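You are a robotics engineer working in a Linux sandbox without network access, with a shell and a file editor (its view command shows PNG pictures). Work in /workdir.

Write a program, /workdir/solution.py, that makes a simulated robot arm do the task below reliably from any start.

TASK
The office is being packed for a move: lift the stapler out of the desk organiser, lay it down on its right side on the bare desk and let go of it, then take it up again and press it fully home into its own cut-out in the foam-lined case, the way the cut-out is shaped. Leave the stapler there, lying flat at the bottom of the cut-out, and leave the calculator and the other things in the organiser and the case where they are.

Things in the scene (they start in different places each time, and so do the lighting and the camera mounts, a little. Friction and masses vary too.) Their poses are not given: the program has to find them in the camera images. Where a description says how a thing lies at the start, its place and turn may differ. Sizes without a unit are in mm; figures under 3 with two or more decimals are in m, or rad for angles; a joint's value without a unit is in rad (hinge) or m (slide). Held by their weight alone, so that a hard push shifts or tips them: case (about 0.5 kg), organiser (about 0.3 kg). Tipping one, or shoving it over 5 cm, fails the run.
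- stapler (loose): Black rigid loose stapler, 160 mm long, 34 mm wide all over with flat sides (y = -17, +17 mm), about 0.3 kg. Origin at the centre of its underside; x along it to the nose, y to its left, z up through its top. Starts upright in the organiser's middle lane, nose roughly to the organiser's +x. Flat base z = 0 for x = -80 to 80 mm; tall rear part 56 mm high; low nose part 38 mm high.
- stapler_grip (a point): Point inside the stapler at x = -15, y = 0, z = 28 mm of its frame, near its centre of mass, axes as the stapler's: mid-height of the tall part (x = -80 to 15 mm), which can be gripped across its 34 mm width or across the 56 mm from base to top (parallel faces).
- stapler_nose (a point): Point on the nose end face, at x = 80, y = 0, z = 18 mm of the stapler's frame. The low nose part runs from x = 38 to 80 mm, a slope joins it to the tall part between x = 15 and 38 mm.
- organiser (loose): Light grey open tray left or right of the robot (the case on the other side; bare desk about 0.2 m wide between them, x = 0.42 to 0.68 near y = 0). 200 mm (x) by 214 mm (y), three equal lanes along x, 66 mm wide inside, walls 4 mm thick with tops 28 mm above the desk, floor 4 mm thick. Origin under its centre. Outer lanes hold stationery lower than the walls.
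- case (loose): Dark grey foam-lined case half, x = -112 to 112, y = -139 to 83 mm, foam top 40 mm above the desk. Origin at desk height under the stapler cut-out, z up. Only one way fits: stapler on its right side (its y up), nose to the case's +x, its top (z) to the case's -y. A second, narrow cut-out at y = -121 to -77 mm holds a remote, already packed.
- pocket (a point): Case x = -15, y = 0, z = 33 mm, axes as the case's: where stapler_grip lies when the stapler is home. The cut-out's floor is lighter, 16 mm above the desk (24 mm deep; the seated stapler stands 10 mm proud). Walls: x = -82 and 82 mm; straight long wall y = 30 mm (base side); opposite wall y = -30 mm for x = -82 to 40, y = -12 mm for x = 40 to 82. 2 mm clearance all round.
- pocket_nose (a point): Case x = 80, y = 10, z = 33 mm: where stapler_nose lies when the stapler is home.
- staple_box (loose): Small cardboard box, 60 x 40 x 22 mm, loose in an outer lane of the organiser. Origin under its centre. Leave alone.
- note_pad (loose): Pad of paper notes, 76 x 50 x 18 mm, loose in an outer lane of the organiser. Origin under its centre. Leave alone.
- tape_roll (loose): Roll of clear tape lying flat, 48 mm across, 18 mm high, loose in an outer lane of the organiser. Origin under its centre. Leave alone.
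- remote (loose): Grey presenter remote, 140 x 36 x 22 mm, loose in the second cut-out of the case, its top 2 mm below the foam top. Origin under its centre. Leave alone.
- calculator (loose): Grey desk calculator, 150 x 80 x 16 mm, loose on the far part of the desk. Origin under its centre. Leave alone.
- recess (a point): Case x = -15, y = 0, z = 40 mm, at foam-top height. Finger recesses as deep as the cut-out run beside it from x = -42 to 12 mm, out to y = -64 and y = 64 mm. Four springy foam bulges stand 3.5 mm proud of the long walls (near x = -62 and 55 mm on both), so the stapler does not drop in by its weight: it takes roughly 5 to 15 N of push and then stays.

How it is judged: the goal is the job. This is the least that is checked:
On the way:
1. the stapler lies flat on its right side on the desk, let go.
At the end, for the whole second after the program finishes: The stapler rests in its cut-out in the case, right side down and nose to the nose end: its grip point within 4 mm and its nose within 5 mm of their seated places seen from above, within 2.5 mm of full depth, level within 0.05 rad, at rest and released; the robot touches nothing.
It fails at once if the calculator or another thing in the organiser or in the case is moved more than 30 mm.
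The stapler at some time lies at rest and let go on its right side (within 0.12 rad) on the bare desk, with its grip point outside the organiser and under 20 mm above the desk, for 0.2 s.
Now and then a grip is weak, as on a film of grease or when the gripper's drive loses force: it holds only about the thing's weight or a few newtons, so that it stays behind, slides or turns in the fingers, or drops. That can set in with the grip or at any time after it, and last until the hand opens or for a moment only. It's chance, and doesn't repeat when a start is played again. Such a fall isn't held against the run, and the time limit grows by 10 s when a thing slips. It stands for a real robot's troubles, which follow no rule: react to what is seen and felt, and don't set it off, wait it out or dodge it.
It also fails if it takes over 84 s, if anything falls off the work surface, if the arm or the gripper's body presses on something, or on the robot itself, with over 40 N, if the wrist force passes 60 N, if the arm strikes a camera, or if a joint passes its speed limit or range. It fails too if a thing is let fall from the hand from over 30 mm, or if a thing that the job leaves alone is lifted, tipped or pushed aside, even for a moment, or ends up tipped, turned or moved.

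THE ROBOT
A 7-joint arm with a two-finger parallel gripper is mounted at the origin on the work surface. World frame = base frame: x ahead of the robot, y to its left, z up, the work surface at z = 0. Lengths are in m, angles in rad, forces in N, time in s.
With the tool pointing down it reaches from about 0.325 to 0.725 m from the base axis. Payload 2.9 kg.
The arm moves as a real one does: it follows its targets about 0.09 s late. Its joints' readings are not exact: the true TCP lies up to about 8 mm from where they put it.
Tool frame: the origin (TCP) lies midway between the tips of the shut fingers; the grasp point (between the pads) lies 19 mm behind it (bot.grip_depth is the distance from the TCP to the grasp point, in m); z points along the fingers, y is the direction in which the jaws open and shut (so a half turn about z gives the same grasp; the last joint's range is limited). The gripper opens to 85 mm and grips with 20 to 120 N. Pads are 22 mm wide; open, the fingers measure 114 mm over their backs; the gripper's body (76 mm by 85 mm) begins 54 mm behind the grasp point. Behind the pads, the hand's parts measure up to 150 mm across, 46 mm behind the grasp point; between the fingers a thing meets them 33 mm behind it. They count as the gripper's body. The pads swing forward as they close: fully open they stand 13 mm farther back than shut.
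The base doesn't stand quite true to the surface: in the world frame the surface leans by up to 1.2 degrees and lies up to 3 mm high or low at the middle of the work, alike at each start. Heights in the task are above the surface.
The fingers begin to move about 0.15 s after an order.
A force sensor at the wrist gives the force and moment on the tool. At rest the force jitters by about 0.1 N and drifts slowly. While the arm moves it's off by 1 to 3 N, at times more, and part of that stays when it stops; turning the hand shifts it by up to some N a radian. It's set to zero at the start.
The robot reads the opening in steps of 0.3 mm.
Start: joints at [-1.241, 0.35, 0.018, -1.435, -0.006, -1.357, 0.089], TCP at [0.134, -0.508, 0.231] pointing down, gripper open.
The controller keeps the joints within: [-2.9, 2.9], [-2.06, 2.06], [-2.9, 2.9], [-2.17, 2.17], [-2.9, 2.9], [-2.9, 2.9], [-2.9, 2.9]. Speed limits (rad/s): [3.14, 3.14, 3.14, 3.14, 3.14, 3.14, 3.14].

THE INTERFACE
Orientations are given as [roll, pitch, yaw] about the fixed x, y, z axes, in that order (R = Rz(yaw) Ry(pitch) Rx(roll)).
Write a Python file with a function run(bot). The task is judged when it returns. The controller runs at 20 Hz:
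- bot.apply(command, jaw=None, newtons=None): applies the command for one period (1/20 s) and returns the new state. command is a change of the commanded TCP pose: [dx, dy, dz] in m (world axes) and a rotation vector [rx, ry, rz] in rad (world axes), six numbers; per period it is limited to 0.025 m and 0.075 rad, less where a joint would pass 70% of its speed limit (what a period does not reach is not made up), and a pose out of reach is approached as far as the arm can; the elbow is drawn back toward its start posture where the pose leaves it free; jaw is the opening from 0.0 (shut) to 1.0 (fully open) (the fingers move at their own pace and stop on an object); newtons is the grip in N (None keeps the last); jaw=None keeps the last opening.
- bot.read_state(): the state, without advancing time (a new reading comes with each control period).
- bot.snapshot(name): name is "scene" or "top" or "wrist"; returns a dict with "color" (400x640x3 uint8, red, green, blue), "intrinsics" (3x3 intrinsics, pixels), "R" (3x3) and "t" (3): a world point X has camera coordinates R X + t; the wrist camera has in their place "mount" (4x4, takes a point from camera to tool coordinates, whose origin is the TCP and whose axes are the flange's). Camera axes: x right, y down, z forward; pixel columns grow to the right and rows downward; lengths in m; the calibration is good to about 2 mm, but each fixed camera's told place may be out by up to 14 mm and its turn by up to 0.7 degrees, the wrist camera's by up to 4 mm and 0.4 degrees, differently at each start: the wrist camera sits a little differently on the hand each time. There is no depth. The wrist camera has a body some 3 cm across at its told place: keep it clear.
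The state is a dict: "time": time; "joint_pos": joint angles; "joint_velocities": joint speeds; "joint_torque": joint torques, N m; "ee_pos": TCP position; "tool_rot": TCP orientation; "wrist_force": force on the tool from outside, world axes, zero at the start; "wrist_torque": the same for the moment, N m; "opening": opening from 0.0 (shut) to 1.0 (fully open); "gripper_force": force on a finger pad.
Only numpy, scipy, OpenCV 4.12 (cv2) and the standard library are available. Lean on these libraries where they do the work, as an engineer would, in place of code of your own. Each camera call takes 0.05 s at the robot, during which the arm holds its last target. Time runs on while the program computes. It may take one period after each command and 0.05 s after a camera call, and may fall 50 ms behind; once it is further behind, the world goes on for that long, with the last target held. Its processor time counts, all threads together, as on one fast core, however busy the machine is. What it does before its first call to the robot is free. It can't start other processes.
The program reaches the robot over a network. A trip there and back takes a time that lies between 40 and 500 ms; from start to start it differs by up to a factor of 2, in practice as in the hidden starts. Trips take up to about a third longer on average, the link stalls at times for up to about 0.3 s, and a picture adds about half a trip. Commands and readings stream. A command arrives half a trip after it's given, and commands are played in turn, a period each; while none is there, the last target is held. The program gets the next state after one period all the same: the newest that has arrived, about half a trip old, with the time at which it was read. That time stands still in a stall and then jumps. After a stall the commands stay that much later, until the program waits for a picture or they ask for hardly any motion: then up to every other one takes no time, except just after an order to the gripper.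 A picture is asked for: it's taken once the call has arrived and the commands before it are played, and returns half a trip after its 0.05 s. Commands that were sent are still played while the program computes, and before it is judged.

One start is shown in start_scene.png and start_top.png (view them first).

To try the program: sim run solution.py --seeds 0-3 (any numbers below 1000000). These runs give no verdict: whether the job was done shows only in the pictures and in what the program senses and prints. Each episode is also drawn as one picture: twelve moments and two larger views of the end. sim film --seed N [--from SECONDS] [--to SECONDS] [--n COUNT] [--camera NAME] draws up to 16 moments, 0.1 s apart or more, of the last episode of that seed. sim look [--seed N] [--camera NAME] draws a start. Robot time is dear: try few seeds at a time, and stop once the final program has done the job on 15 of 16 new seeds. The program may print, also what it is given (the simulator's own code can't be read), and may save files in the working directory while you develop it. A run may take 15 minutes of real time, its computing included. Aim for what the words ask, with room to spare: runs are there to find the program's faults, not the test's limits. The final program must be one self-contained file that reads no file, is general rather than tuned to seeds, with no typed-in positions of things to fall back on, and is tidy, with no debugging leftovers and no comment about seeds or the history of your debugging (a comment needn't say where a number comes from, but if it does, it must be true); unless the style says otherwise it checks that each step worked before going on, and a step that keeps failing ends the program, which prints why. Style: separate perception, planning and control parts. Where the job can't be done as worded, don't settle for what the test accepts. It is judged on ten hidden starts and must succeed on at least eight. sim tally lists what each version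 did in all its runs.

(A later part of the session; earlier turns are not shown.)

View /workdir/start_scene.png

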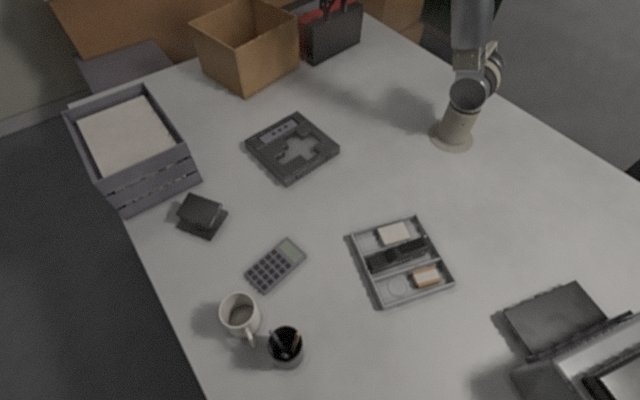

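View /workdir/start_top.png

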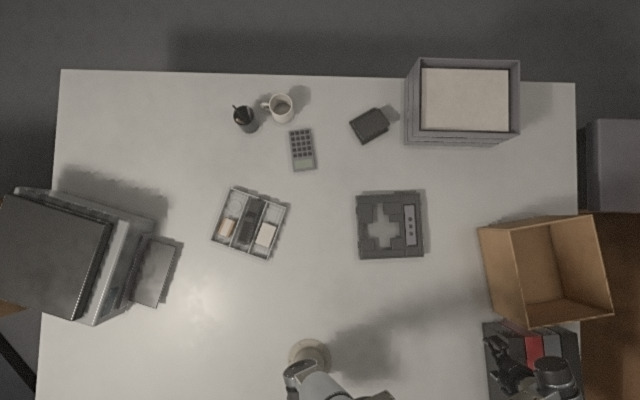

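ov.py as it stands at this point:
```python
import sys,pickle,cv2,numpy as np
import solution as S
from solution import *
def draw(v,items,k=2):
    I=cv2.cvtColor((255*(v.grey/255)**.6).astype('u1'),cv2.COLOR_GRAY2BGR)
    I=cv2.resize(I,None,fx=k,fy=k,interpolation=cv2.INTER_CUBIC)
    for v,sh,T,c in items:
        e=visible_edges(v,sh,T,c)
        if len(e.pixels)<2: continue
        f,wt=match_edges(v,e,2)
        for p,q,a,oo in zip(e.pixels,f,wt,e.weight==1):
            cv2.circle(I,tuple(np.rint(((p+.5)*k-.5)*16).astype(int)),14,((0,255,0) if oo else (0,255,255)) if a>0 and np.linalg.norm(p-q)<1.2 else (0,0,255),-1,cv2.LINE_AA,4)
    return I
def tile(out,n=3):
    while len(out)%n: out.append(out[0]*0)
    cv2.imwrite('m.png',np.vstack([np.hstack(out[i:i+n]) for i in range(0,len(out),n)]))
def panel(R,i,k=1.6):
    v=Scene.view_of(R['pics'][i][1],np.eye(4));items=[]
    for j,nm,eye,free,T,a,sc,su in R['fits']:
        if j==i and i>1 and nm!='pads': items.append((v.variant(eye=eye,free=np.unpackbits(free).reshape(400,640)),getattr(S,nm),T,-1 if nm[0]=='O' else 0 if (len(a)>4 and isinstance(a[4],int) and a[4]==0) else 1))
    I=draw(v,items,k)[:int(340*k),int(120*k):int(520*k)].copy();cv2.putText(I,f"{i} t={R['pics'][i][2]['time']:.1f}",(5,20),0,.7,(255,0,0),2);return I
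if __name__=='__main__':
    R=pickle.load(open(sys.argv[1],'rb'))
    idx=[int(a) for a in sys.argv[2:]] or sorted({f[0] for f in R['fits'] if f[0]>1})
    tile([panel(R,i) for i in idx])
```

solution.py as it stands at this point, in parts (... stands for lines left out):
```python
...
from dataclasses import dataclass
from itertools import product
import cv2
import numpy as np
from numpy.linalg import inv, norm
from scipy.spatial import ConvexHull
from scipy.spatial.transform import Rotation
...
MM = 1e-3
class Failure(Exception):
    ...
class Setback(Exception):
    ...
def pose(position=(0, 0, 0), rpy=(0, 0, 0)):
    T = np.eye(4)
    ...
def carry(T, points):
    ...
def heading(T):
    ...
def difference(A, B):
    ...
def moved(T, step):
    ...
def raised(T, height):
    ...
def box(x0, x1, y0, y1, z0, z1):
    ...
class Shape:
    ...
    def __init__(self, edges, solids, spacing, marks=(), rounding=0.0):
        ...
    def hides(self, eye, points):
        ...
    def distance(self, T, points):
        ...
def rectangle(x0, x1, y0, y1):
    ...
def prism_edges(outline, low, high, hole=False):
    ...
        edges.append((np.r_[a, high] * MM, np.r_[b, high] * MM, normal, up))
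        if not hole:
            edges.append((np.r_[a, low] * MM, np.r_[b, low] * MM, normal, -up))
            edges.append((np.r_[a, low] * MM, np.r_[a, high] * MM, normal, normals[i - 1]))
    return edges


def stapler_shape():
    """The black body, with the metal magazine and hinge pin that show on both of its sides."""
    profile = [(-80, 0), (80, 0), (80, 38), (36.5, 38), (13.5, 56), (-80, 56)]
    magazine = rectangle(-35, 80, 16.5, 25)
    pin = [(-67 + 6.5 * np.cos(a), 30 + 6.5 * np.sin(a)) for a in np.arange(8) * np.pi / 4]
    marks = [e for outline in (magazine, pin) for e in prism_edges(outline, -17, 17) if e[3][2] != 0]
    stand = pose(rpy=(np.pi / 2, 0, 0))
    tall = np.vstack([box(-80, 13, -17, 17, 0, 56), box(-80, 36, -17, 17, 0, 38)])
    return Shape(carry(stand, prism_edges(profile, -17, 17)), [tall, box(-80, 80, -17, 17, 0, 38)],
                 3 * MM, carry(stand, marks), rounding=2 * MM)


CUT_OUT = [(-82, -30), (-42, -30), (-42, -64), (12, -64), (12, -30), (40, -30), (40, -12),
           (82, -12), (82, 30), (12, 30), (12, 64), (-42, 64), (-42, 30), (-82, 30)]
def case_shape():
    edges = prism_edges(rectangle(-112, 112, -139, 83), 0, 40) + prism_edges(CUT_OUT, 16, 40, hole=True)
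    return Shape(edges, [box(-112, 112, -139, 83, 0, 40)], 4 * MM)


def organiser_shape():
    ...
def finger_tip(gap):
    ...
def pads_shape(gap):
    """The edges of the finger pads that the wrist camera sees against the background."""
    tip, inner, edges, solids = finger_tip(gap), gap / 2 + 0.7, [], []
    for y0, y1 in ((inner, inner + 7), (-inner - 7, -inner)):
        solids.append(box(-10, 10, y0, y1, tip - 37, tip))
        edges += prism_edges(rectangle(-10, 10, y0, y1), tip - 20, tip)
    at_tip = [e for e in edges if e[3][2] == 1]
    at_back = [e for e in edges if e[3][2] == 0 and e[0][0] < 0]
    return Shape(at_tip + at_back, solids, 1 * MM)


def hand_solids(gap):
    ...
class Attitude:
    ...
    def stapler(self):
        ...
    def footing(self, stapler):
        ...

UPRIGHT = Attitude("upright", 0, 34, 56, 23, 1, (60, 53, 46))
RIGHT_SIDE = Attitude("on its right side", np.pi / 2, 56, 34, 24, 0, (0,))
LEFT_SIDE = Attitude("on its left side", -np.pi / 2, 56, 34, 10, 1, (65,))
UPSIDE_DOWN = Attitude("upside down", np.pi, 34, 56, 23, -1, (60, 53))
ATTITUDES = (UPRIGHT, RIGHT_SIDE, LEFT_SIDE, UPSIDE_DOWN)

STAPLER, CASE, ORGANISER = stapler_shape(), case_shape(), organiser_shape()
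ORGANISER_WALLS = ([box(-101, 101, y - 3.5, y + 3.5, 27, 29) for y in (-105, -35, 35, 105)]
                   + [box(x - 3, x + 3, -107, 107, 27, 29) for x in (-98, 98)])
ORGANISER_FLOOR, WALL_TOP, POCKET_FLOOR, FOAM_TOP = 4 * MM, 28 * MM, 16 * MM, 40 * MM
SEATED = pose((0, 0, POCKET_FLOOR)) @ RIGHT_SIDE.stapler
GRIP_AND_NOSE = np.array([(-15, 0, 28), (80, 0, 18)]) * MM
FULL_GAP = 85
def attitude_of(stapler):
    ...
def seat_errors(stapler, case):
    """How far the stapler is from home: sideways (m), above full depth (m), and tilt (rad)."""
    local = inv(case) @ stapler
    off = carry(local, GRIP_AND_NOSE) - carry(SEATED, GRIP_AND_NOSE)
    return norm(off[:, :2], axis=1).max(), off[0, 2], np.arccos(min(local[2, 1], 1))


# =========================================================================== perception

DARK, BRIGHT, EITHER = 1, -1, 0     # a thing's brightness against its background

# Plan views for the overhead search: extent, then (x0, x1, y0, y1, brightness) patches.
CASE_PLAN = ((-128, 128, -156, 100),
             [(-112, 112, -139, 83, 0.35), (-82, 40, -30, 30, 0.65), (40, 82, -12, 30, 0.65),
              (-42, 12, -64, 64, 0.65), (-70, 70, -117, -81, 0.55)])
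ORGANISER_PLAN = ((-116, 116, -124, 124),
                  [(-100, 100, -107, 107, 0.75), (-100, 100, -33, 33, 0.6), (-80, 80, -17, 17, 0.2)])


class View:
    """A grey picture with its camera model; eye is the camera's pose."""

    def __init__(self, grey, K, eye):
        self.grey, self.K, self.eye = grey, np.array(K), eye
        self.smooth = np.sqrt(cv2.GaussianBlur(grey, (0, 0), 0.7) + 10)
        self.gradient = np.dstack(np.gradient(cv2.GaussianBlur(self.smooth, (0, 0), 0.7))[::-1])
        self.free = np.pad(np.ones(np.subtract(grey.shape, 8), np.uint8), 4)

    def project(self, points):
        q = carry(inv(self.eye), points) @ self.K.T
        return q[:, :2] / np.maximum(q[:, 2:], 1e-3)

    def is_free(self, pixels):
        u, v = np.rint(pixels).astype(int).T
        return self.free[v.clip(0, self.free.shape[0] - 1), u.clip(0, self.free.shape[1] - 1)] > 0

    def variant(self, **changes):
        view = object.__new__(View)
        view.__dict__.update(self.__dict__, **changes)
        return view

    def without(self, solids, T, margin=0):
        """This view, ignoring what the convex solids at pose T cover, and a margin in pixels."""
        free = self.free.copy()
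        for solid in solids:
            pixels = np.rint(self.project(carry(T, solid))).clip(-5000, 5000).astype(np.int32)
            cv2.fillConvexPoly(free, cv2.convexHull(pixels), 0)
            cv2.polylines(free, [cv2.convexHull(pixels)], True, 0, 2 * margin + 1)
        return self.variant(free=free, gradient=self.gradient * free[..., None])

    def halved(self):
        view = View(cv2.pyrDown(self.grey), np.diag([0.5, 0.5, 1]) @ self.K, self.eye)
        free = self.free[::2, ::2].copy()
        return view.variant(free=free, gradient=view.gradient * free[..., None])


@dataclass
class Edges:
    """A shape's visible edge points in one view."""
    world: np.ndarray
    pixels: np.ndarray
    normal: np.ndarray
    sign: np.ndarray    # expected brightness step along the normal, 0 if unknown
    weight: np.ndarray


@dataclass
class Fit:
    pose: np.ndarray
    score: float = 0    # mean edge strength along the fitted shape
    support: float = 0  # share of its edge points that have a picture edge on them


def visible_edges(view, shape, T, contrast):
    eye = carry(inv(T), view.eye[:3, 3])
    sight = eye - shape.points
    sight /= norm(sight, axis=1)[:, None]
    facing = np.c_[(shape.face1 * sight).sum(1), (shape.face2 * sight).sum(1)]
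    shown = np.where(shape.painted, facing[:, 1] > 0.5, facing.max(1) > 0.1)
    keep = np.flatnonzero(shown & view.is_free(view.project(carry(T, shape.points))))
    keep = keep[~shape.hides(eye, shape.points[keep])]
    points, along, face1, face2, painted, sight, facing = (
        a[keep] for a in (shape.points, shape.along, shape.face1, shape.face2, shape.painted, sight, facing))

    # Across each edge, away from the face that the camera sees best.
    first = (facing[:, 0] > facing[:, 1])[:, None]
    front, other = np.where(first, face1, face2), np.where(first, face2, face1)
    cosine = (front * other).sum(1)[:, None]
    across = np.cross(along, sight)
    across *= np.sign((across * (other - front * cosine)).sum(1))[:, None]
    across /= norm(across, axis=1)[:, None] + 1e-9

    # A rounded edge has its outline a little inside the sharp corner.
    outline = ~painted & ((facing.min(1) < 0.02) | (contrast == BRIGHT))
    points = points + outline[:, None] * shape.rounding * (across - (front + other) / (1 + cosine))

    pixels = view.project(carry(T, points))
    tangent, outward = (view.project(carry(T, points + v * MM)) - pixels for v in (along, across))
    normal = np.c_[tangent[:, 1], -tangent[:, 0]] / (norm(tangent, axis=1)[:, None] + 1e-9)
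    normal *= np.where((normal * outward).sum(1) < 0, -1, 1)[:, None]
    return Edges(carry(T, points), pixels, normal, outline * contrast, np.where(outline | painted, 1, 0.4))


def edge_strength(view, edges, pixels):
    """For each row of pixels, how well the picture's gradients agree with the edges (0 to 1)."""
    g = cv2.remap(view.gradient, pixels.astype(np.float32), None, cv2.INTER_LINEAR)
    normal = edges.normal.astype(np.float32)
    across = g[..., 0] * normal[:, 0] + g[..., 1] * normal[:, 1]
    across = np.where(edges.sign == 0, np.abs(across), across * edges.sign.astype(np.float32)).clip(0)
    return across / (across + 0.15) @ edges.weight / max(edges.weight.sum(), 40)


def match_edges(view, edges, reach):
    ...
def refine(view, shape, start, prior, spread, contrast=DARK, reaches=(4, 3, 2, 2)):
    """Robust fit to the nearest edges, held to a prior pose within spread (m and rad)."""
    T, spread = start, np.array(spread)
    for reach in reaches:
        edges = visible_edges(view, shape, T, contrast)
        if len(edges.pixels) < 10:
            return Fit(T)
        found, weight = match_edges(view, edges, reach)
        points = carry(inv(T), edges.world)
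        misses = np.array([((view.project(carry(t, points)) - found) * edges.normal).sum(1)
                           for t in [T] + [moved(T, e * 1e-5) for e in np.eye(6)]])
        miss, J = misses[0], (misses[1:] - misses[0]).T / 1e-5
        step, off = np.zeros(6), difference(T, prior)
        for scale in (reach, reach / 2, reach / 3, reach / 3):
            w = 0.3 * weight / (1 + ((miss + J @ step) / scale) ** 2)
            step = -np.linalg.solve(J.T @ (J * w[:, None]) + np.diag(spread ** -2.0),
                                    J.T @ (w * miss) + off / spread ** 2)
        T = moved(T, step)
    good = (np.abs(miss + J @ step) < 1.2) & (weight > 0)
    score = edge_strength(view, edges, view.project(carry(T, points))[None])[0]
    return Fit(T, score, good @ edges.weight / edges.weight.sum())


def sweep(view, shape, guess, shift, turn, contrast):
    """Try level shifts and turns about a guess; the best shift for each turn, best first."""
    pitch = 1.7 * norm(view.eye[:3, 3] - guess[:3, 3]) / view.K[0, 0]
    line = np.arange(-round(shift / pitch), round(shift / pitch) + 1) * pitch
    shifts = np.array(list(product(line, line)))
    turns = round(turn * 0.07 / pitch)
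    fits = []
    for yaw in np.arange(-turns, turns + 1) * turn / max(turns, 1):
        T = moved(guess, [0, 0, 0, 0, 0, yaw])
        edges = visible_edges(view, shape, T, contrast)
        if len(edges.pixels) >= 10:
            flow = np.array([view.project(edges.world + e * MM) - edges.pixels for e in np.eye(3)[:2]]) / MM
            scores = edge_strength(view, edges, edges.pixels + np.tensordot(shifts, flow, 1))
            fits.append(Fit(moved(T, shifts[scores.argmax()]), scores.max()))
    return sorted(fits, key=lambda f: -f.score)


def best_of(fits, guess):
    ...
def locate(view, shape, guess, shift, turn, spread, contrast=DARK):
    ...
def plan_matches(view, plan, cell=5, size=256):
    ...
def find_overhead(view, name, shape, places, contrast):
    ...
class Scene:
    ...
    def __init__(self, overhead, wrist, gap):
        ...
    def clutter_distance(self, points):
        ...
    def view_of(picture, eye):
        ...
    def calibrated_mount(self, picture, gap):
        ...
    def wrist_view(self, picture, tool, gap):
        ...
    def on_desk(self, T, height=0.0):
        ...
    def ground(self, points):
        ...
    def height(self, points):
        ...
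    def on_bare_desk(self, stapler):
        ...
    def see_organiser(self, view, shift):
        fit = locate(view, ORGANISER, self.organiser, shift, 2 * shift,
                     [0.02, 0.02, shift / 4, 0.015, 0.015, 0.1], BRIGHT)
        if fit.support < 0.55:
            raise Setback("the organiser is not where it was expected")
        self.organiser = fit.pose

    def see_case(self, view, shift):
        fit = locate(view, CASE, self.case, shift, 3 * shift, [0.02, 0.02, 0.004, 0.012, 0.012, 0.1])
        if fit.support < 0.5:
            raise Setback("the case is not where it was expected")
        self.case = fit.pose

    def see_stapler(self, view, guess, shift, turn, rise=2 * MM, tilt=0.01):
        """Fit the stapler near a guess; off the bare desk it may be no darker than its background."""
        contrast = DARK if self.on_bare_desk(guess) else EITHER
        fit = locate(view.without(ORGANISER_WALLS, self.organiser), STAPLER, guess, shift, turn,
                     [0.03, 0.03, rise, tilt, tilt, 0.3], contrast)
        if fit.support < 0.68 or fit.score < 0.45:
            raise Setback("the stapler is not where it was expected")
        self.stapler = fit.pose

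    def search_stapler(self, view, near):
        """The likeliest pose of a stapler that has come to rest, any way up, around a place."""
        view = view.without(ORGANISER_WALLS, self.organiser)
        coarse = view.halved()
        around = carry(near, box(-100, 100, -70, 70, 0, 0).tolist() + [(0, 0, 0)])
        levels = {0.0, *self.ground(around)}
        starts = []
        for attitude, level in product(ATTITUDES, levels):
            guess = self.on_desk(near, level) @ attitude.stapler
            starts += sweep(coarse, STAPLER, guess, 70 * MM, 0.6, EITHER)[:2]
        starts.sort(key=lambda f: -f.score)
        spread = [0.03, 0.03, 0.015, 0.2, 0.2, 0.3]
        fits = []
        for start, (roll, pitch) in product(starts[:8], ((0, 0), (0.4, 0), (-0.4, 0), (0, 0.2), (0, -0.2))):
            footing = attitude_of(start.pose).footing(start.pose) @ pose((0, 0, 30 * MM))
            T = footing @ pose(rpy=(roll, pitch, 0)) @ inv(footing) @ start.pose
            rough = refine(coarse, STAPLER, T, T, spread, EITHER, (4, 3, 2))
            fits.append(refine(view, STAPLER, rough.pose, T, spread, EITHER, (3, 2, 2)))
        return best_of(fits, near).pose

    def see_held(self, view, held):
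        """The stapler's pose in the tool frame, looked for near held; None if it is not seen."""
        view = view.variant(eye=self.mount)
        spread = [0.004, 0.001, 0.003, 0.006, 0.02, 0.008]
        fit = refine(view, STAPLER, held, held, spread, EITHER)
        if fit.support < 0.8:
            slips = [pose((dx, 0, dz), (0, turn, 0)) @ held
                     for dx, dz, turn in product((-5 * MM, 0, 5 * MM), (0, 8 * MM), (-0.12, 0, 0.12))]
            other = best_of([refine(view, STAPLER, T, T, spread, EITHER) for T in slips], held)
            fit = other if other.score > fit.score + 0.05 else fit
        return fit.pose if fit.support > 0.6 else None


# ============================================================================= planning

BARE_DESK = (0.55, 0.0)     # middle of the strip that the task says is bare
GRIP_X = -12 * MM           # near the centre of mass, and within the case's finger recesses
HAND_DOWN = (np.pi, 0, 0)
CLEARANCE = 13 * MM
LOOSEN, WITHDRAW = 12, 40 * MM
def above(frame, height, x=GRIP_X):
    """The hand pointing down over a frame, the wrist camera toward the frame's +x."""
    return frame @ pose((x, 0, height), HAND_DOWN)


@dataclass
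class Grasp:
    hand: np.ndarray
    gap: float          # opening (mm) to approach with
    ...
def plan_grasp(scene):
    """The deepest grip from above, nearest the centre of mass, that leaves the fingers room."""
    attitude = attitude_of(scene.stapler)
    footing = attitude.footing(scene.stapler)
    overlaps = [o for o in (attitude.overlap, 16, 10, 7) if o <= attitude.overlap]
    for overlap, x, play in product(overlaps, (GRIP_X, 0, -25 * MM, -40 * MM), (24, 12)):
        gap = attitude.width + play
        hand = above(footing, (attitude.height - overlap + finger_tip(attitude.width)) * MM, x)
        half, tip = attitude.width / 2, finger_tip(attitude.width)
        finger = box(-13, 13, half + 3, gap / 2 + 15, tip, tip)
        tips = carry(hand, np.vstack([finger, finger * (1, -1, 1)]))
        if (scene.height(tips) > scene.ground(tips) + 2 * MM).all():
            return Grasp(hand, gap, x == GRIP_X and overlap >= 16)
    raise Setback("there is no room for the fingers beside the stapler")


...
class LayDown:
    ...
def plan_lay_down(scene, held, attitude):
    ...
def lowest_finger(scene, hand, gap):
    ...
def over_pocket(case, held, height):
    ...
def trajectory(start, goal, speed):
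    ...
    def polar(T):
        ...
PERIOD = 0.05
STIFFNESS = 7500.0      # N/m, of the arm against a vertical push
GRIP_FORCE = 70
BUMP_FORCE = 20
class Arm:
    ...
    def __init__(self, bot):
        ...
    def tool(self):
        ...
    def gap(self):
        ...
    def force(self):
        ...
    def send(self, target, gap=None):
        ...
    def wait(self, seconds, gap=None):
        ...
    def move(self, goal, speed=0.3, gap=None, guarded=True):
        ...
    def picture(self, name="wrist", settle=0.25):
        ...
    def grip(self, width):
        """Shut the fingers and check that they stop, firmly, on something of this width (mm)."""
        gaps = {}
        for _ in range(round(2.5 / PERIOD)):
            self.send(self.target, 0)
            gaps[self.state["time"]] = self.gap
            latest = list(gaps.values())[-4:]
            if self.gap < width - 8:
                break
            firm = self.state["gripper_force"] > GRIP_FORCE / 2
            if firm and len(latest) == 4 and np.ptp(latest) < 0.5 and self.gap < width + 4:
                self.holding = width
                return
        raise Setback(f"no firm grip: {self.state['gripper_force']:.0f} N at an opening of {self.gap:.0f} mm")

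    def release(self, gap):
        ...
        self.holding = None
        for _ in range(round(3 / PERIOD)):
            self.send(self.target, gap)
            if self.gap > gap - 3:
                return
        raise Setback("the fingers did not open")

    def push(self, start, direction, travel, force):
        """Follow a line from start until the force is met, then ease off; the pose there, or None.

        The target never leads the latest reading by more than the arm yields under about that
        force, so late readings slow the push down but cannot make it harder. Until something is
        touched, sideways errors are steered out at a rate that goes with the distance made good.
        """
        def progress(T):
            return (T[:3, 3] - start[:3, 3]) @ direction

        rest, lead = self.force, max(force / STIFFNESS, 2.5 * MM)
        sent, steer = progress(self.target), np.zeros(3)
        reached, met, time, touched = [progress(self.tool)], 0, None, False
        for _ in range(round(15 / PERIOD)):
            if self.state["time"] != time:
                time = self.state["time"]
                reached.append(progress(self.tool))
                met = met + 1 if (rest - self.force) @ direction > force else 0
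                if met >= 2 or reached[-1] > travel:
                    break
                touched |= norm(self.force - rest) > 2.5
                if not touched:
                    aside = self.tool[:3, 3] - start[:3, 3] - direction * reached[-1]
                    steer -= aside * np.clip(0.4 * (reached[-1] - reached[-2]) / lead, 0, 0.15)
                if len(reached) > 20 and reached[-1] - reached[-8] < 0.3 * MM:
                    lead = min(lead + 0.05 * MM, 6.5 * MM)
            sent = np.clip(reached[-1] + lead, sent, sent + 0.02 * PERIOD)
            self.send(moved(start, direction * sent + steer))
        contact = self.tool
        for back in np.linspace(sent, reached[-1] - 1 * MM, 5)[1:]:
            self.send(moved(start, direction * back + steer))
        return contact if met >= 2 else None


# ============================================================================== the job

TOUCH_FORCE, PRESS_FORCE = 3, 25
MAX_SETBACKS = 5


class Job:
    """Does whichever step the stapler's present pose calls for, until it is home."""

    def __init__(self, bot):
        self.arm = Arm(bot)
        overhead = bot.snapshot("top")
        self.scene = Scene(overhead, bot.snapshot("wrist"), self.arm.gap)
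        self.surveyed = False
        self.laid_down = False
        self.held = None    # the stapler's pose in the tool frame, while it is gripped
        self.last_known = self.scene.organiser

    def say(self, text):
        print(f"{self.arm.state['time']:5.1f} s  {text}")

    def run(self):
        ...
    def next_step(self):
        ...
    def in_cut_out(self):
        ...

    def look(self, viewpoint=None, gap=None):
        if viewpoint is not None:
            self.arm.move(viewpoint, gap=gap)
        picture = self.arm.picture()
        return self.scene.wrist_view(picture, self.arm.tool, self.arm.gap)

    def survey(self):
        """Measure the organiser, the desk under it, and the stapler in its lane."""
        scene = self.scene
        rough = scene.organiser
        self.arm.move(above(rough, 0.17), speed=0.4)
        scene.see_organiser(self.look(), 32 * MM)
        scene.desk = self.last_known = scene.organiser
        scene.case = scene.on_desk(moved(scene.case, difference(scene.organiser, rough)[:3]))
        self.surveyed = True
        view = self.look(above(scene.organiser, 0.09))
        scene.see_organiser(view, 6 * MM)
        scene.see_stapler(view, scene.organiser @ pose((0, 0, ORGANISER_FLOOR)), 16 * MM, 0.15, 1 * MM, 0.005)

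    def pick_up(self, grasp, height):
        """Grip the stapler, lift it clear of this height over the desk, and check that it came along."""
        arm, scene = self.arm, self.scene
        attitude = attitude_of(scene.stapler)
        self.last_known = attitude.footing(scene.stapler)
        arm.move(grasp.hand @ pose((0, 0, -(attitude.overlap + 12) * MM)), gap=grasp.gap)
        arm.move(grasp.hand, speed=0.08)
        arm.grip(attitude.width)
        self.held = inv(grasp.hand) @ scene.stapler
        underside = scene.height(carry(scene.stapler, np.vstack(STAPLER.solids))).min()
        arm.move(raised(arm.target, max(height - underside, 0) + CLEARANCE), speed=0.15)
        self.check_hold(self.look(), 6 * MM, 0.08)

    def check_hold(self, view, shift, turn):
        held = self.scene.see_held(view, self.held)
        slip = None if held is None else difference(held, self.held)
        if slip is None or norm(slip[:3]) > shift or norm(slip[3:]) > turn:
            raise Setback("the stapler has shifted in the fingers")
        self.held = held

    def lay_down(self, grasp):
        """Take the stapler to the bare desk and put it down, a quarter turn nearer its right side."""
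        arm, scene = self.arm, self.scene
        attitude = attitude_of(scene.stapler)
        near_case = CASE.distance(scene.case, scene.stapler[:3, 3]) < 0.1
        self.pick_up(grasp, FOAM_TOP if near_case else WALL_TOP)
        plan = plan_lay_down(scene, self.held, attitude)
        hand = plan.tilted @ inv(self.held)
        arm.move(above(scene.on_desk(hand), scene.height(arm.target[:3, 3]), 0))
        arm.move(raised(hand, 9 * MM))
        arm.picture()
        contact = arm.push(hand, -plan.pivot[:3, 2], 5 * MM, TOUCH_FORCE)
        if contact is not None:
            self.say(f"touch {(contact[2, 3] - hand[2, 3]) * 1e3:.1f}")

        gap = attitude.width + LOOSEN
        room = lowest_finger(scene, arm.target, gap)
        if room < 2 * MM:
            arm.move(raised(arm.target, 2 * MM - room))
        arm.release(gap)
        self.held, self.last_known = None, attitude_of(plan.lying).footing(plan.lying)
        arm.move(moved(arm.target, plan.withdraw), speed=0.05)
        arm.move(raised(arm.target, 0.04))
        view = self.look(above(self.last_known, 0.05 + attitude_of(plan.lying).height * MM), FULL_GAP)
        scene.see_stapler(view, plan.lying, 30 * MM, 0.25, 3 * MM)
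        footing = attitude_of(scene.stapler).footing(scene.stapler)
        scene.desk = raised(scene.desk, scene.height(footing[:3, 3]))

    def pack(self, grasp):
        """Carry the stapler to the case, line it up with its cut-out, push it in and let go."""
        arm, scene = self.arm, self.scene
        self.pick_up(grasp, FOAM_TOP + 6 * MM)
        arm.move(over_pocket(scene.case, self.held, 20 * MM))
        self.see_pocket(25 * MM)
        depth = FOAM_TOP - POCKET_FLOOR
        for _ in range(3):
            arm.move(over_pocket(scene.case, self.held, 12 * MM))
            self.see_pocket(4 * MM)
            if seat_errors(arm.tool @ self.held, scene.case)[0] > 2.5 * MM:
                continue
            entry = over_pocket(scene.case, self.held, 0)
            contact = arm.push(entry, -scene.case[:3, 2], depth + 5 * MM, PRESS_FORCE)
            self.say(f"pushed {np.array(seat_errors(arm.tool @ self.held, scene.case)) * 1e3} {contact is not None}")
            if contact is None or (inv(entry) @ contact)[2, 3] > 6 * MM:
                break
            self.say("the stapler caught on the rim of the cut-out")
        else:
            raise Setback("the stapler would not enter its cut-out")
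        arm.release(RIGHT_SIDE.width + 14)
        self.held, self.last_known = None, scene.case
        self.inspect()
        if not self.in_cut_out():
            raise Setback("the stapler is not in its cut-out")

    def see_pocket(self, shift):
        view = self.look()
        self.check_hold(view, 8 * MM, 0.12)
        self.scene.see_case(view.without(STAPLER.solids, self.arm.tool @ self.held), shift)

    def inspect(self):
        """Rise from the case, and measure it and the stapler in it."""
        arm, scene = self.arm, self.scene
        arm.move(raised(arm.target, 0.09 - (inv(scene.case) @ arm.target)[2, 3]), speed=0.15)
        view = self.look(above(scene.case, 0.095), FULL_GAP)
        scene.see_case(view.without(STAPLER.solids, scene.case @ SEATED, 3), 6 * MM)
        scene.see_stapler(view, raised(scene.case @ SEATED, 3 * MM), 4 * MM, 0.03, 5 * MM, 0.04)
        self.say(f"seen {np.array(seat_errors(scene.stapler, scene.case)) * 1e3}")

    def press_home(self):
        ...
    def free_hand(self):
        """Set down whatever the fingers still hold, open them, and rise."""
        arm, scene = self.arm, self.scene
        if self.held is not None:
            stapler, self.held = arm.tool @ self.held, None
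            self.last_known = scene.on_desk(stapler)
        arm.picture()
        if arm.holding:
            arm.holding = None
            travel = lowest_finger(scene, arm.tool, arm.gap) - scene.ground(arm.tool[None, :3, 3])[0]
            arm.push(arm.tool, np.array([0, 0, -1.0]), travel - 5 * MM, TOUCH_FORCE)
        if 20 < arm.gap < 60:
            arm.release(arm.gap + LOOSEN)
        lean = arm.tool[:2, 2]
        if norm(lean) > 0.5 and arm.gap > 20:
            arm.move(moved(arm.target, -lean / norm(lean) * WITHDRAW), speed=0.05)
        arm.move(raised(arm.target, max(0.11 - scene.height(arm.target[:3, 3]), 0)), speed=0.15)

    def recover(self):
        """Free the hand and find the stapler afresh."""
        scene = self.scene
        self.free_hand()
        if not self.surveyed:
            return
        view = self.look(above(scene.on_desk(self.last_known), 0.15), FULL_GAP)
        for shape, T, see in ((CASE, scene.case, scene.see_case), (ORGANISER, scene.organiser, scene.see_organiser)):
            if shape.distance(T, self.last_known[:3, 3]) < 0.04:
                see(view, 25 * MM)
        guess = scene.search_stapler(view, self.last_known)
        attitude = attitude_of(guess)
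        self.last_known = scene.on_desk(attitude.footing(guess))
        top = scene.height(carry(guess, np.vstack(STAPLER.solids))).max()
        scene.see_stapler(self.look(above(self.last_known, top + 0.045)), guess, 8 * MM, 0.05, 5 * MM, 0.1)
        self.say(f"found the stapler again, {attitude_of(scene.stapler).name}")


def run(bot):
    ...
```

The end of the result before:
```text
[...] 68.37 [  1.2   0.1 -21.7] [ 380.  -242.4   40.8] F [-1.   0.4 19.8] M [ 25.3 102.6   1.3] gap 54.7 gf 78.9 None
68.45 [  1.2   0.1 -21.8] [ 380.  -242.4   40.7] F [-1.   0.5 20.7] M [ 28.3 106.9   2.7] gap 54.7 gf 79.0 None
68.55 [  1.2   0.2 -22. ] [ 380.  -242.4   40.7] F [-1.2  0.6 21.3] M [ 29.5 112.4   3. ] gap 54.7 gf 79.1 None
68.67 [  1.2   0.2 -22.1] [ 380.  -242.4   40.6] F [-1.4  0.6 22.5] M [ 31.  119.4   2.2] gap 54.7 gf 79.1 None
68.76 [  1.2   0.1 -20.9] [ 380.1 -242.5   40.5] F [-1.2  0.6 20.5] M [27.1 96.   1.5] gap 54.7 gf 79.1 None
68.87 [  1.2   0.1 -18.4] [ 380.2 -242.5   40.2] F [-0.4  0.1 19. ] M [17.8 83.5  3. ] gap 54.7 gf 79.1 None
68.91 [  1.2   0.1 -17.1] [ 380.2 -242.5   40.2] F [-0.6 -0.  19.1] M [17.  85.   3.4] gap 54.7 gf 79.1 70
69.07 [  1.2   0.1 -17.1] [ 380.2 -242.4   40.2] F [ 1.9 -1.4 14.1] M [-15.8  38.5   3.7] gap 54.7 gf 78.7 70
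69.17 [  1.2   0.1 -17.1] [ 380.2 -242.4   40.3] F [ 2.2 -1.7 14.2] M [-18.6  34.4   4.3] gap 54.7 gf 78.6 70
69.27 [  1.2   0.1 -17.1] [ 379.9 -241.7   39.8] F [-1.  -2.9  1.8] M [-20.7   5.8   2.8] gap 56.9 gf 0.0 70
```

```bash
cd /workdir; cat > t6.py <<'E'
from ov import *
np.set_printoptions(precision=1,suppress=True,linewidth=200)
G={'base':lambda p:abs(p[:,2])<2.5,'top':lambda p:p[:,2]>54,'nosetop':lambda p:(abs(p[:,2]-38)<2)&(p[:,0]>38),'slope':lambda p:(p[:,0]>14)&(p[:,0]<36)&(p[:,2]>38),
'nose':lambda p:p[:,0]>78.5,'rear':lambda p:p[:,0]<-78.5,'s_lo':lambda p:abs(p[:,2]-16.5)<.1,'s_hi':lambda p:abs(p[:,2]-25)<.1,'s_end':lambda p:abs(p[:,0]+35)<.1,'pinF':lambda p:(p[:,0]>-63)&(p[:,0]<-60)&(abs(p[:,2]-30)<7),'pinR':lambda p:(p[:,0]>-74)&(p[:,0]<-71)&(abs(p[:,2]-30)<7)}
print(list(G))
for f,idx in (('257312',(6,7,8)),('257200',(8,9,10,28)),('256756',(6,7,8,12)),('253869',(6,7,8))):
  R=pickle.load(open(f'data/r_{f}.pk','rb'))
  for i in idx:
    j,nm,eye,free,T,a,sc,su=[x for x in R['fits'] if x[0]==i and x[1]=='STAPLER'][0]
    v=Scene.view_of(R['pics'][i][1],eye).variant(free=np.unpackbits(free).reshape(400,640))
    e=visible_edges(v,STAPLER,T,EITHER);fd,w=match_edges(v,e,3);p=carry(inv(T),e.world)/MM
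    d=((fd-e.pixels)*e.normal).sum(1)*carry(inv(eye),e.world)[:,2]/286*1e3
    print(f,i,np.array([np.median(d[g(p)&(w>0)]) if (g(p)&(w>0)).any() else np.nan for g in G.values()]))
E
python3 t6.py
```

```text
['base', 'top', 'nosetop', 'slope', 'nose', 'rear', 's_lo', 's_hi', 's_end', 'pinF', 'pinR']
257312 6 [-0.2 -0.3 -0.5  0.   0.4  0.3 -0.3 -0.4  0.3 -0.1  0.2]
257312 7 [ 0.1  0.  -0.1 -0.5  0.1  nan -0.3 -0.2  nan  nan  nan]
257312 8 [ 0.1 -0.   0.2 -0.4 -0.   nan -0.3 -0.3  nan  nan  nan]
257200 8 [-0.1  0.  -0.4 -0.3  0.2  nan -0.2 -0.2  0.1 -0.3  0.1]
257200 9 [ 0.  -0.1 -0.1 -0.5  0.2  nan -0.5 -0.1  nan  nan  nan]
257200 10 [-0.   0.  -0.1 -0.7  0.1  nan -0.1 -0.1  nan  nan  nan]
257200 28 [ 0.   0.1  0.3 -0.3 -0.3  nan  0.  -0.1 -0.   0.3 -0.2]
256756 6 [-0.1 -0.  -0.5  0.   0.1  0.3 -0.9 -0.3  0.4 -0.3 -0.1]
256756 7 [ 0.  -0.  -0.1 -0.6  0.1  nan -1.  -0.1  nan  nan  nan]
256756 8 [ 0.1 -0.2 -0.2 -0.4  0.1  nan -0.5 -0.   nan  nan  nan]
256756 12 [ 0.1  0.   0.2  0.4 -0.2  nan -0.1 -0.2  0.3  0.1 -0.3]
253869 6 [-0.  -0.  -0.2 -0.1  0.7  1.1  0.  -0.1  0.8 -0.6  0.7]
253869 7 [ 0.4 -0.5  0.2 -0.6  0.3  nan -0.4 -0.   nan  nan  nan]
253869 8 [ 0.3  0.1  0.1 -0.5  0.4  nan  0.1 -0.1  nan  nan  nan]
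```

```bash
cd /workdir; cat > ed.py <<'E'
s=open('solution.py').read()
def rep(a,b):
    global s
    assert s.count(a)==1,(s.count(a),a)
    s=s.replace(a,b)
def between(a,b,new):
    global s
    i=s.index(a);j=s.index(b,i) if b else len(s);s=s[:i]+new+s[j:]
def save(): open('solution.py','w').write(s)
E
python3 - <<'E'
from ed import *
rep("def stapler_shape():","def stapler_shape(spacing):")
rep("3 * MM, carry(stand, marks)","spacing, carry(stand, marks)")
rep("rectangle(-35, 80, 16.5, 25)","rectangle(-35, 80, 17, 25)")
rep("STAPLER, CASE, ORGANISER = stapler_shape(), case_shape(), organiser_shape()","STAPLER, SPARSE_STAPLER = stapler_shape(3 * MM), stapler_shape(8 * MM)\nCASE, ORGANISER = case_shape(), organiser_shape()")
rep('''    edges = prism_edges(rectangle(-112, 112, -139, 83), 0, 40) + prism_edges(CUT_OUT, 16, 40, hole=True)
    return Shape(edges, [box(-112, 112, -139, 83, 0, 40)], 4 * MM)''','''    return Shape(prism_edges(rectangle(-112, 112, -139, 83), 0, 40), [box(-112, 112, -139, 83, 0, 40)],
                 4 * MM, prism_edges(CUT_OUT, 16, 40, hole=True))''')
rep("np.where(outline | painted, 1, 0.4)","np.select([outline, painted], [1, 0.7], 0.4)")
rep("gap / 2 + 0.7, [], []","gap / 2 + 1.2, [], []")
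rep('''    support: float = 0  # share of its edge points that have a picture edge on them
''','''    support: float = 0  # share of its edge points that have a picture edge on them
    length: float = 0   # weighted count of those points

    @property
    def evidence(self):
        """Compares poses that show different amounts of edge: strength above what clutter gives."""
        return (self.score - 0.4) * self.length
''')
rep("return Fit(T, score, good @ edges.weight / edges.weight.sum())","return Fit(T, score, good @ edges.weight / edges.weight.sum(), edges.weight.sum())")
rep("shifts[scores.argmax()]), scores.max()))","shifts[scores.argmax()]), scores.max(), length=edges.weight.sum()))")
rep("max(edges.weight.sum(), 40)","max(edges.weight.sum(), 30)")
between("    def see_case","    def see_stapler",'''    def see_case(self, view, shift):
        fit = locate(view, CASE, self.case, shift, 2 * shift, [shift, shift, shift / 4, 0.012, 0.012, 0.1])
        if fit.support < 0.5:
            raise Setback("the case is not where it was expected")
        self.case = fit.pose

    def fit_desk(self):
        """The desk as the plane under the case and the organiser."""
        feet = np.vstack([carry(T, box(-100, 100, -100, 100, 0, 0)) for T in (self.case, self.organiser)])
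        along_x, along_y, height = np.linalg.lstsq(np.c_[feet[:, :2], np.ones(len(feet))], feet[:, 2])[0]
        self.desk = pose((0, 0, height), (along_y, -along_x, 0))

''')
between("        levels = {0.0","    def see_held",'''        levels = {0.0, *self.ground(around)}
        spread = [0.03, 0.03, 0.015, 0.2, 0.2, 0.3]
        leans = ((0, 0), (0.35, 0), (-0.35, 0), (0, 0.2), (0, -0.2))
        fits = []
        for attitude in ATTITUDES:
            guesses = [self.on_desk(near, level) @ attitude.stapler for level in levels]
            starts = [f for T in guesses for f in sweep(coarse, SPARSE_STAPLER, T, 65 * MM, 0.55, EITHER)[:2]]
            for start, lean in product(sorted(starts, key=lambda f: -f.score)[:3], leans):
                middle = attitude.footing(start.pose) @ pose((0, 0, attitude.height * MM))
                T = middle @ pose(rpy=(*lean, 0)) @ inv(middle) @ start.pose
                fits.append(refine(coarse, SPARSE_STAPLER, T, T, spread, EITHER, (4, 3, 2)))
        fits = [refine(view, STAPLER, f.pose, f.pose, spread, EITHER)
                for f in sorted(fits, key=lambda f: -f.evidence)[:10]]
        return max(fits, key=lambda f: f.evidence, default=Fit(near)).pose

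''')
between("    def see_held","\n\n# ======",'''    def see_held(self, view, held):
        """The stapler's pose in the tool frame, looked for near held; None if it is not seen."""
        view = view.variant(eye=self.mount)
        spread = [0.004, 0.001, 0.002, 0.006, 0.015, 0.008]
        fit = refine(view, STAPLER, held, held, spread, EITHER)
        if fit.support < 0.7:
            slips = [pose((dx, 0, dz), (0, turn, 0)) @ held
                     for dx, dz, turn in product((-5 * MM, 0, 5 * MM), (0, 8 * MM), (-0.12, 0, 0.12))]
            other = best_of([refine(view, STAPLER, T, T, spread, EITHER) for T in slips], held)
            fit = other if other.score > fit.score + 0.07 else fit
        return fit.pose if fit.support > 0.55 else None
''')
# control
rep('''        gaps = {}
        for _ in range(round(2.5 / PERIOD)):
            self.send(self.target, 0)
''','''        gaps = {}
        for _ in range(round(2.5 / PERIOD)):
            self.send(self.target, 0)
            if norm(self.force) > 1.5 * BUMP_FORCE:
                self.move(raised(self.tool, 5 * MM), gap=width + LOOSEN, guarded=False)
                raise Setback("the fingers jammed as they shut")
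''')
rep("def push(self, start, direction, travel, force):","def push(self, start, direction, travel, force, lead=4 * MM):")
between("        The target never leads","        def progress",'''        The target leads the latest reading by no more than lead, which grows only while the hand is
        stopped short of the force, so late readings slow the push but cannot make it harder. Until
        something is touched, sideways errors are steered out as distance is made good.
        """
''')
rep("rest, lead = self.force, max(force / STIFFNESS, 2.5 * MM)","rest = self.force")
rep('''                met = met + 1 if (rest - self.force) @ direction > force else 0
''','''                felt = (rest - self.force) @ direction
                met = met + 1 if felt > force else 0
''')
rep('''                if len(reached) > 20 and reached[-1] - reached[-8] < 0.3 * MM:
                    lead = min(lead + 0.05 * MM, 6.5 * MM)
''','''                if len(reached) > 15 and reached[-1] - reached[-5] < 0.3 * MM:
                    lead = min(lead + 0.08 * (force + 5 - felt) / STIFFNESS, 7 * MM)
''')
rep("TOUCH_FORCE, PRESS_FORCE = 3, 25","TOUCH_FORCE, PRESS_FORCE = 3, 24")
between("        self.surveyed = False\n","    def say",'''        self.surveyed = False
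        self.laid_down = False
        self.disturbed = False  # whether the stapler lies as a mishap left it
        self.held = None        # the stapler's pose in the tool frame, while it is gripped
        self.refuge = None      # the hand's pose over a safe place to set it down
        self.last_known = None  # a frame under the place where it was last

''')
between("    def survey","    def check_hold",'''    def survey(self):
        """Measure the case, the organiser, the desk under them, and the stapler in its lane."""
        scene = self.scene
        rough = scene.case
        self.arm.move(above(rough, 0.16), speed=0.4)
        scene.see_case(self.look(), 32 * MM)
        scene.organiser = moved(scene.organiser, difference(scene.case, rough)[:3])
        self.arm.move(above(scene.organiser, 0.16), speed=0.4)
        scene.see_organiser(self.look(), 32 * MM)
        view = self.look(above(scene.organiser, 0.09))
        scene.see_organiser(view, 6 * MM)
        scene.fit_desk()
        self.surveyed, self.last_known = True, scene.organiser
        scene.see_stapler(view, scene.organiser @ pose((0, 0, ORGANISER_FLOOR)), 16 * MM, 0.15, 1 * MM, 0.005)

    def pick_up(self, grasp, height):
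        """Grip the stapler, lift it clear of this height over the desk, and check that it came along."""
        arm, scene = self.arm, self.scene
        attitude = attitude_of(scene.stapler)
        self.last_known = attitude.footing(scene.stapler)
        arm.move(grasp.hand @ pose((0, 0, -(grasp.overlap + 10) * MM)), gap=grasp.gap)
        if not self.disturbed:
            arm.move(grasp.hand, speed=0.08)
        elif arm.push(grasp.hand, grasp.hand[:3, 2], -0.5 * MM, 2 * TOUCH_FORCE) is not None:
            raise Setback("the fingers met something on their way to the grip")
        arm.grip(attitude.width)
        self.held, self.refuge, self.disturbed = inv(grasp.hand) @ scene.stapler, None, False
        underside = scene.height(carry(scene.stapler, np.vstack(STAPLER.solids))).min()
        arm.move(raised(arm.target, max(height - underside, 0) + CLEARANCE), speed=0.15)
        self.held = self.check_hold(self.look(), 6 * MM, 0.08)

''')
between("    def check_hold","    def lay_down",'''    def check_hold(self, view, shift, turn):
        """The stapler's pose in the hand, provided that it has not slipped by more than this."""
        held = self.scene.see_held(view, self.held)
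        slip = None if held is None else difference(held, self.held)
        if slip is None or norm(slip[:3]) > shift or norm(slip[3:]) > turn:
            raise Setback("the stapler has shifted in the fingers")
        return held

''')
rep("    gap: float          # opening","    overlap: float      # how far (mm) the finger tips reach down the stapler's sides\n    gap: float          # opening")
rep("Grasp(hand, gap,","Grasp(hand, overlap, gap,")
rep("5 * MM, TOUCH_FORCE)\n        if contact is not None:","5 * MM, TOUCH_FORCE, 2.5 * MM)\n        if contact is not None:")
between("        arm.move(over_pocket(scene.case, self.held, 20 * MM))","    def inspect",'''        self.refuge = arm.target
        for _ in range(3):
            if self.insert():
                break
            self.say("the stapler caught on the rim of the cut-out")
            arm.move(raised(arm.target, 20 * MM), speed=0.1)
        else:
            raise Setback("the stapler would not enter its cut-out")
        arm.release(RIGHT_SIDE.width + 14)
        self.held, self.last_known = None, scene.case
        self.inspect()
        if not self.in_cut_out():
            raise Setback("the stapler is not in its cut-out")

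    def insert(self):
        """Line the held stapler up with the cut-out and push; tells whether it went in."""
        arm, scene = self.arm, self.scene
        # From a little beyond the cut-out, one picture shows both the stapler and the case's far edge.
        view = self.look(over_pocket(scene.case @ pose((22 * MM, 0, 0)), self.held, 19 * MM))
        self.follow_slip(view)
        scene.see_case(view.without(STAPLER.solids, arm.tool @ self.held, 3), 5 * MM)
        self.follow_slip(self.look(over_pocket(scene.case, self.held, 12 * MM)))
        entry = over_pocket(scene.case, self.held, 0)
        contact = arm.push(entry, -scene.case[:3, 2], FOAM_TOP - POCKET_FLOOR + 5 * MM, PRESS_FORCE)
        self.say(f"pushed {(carry(inv(scene.case) @ arm.tool @ self.held, GRIP_AND_NOSE) - carry(SEATED, GRIP_AND_NOSE)).ravel() * 1e3} {contact is not None}")
        return contact is None or (inv(entry) @ contact)[2, 3] > 8 * MM

    def follow_slip(self, view):
        """Allow for a small slip in the fingers; a change within the picture's noise is ignored."""
        held = self.check_hold(view, 9 * MM, 0.12)
        slip = difference(held, self.held)
        if abs(slip[0]) > 1.2 * MM or abs(slip[2]) > 4 * MM or abs(slip[4]) > 0.03:
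            self.held = held

''')
rep('''self.say(f"seen {np.array(seat_errors(scene.stapler, scene.case)) * 1e3}")''','''self.say(f"seen {(carry(inv(scene.case) @ scene.stapler, GRIP_AND_NOSE) - carry(SEATED, GRIP_AND_NOSE)).ravel() * 1e3}")''')
between("        if self.held is not None:\n            stapler, self.held","        if 20 < arm.gap",'''        arm.picture()
        try:
            if arm.holding and self.refuge is not None:
                arm.move(raised(arm.target, max(self.refuge[2, 3] - arm.target[2, 3], 0)), speed=0.1)
                arm.move(self.refuge)
        except Setback as reason:
            self.say(f"setback: {reason}")
        if self.held is not None:
            self.last_known, self.held = scene.on_desk(arm.tool @ self.held), None
        if arm.holding:
            arm.holding = None
            arm.picture()
            travel = lowest_finger(scene, arm.tool, arm.gap) - 5 * MM
            arm.push(arm.tool, np.array([0, 0, -1.0]), travel, TOUCH_FORCE)
''')
rep('''        guess = scene.search_stapler(view, self.last_known)
        attitude = attitude_of(guess)
        self.last_known = scene.on_desk(attitude.footing(guess))
''','''        guess = scene.search_stapler(view, self.last_known)
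        self.last_known, self.disturbed = scene.on_desk(attitude_of(guess).footing(guess)), True
''')
save()
E
cat > t7.py <<'E'
from ov import *
import time
np.set_printoptions(precision=1,suppress=True,linewidth=200)
out=[]
for f in sys.argv[1:]:
  R=pickle.load(open(f,'rb'))
  for i,near,d in R.get('search',[]):
    sc=object.__new__(Scene);sc.__dict__.update(d);n,im,s=R['pics'][i];v=sc.wrist_view(im,pose(s['ee_pos'],s['tool_rot']),s['opening']*85)
    t=time.time();T=sc.search_stapler(v,near);t=time.time()-t
    r=refine(v.without(ORGANISER_WALLS,sc.organiser),STAPLER,T,T,[.01]*6,EITHER,(2,))
    print(f,i,round(t,2),T[:3,3]*1e3,Rotation.from_matrix(T[:3,:3]).as_euler('xyz',degrees=True),round(r.score,2),round(r.support,2))
    out.append(draw(v,[(v,STAPLER,T,0)],2)[:640,320:960])
tile(out,3)
E
python3 t7.py data/r_257312.pk data/r_257200.pk
```

View /workdir/m.png

```text
data/r_257312.pk 10 1.39 [ 535.7 -312.3   68.4] [102.5  -5.8   5.4] 0.68 0.84
data/r_257312.pk 15 1.44 [ 536.9 -311.7   56.6] [107.3  10.8   4. ] 0.73 0.89
data/r_257312.pk 23 1.11 [ 535.3 -307.7   51.6] [96.8  6.1  5. ] 0.75 0.84
data/r_257200.pk 12 1.07 [ 393.1 -212.7   55.3] [ 89.8   2.8 -11.1] 0.73 0.83
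data/r_257200.pk 20 1.12 [ 399.5 -216.5   47.3] [ 95.1   4.3 -10.7] 0.73 0.87
```

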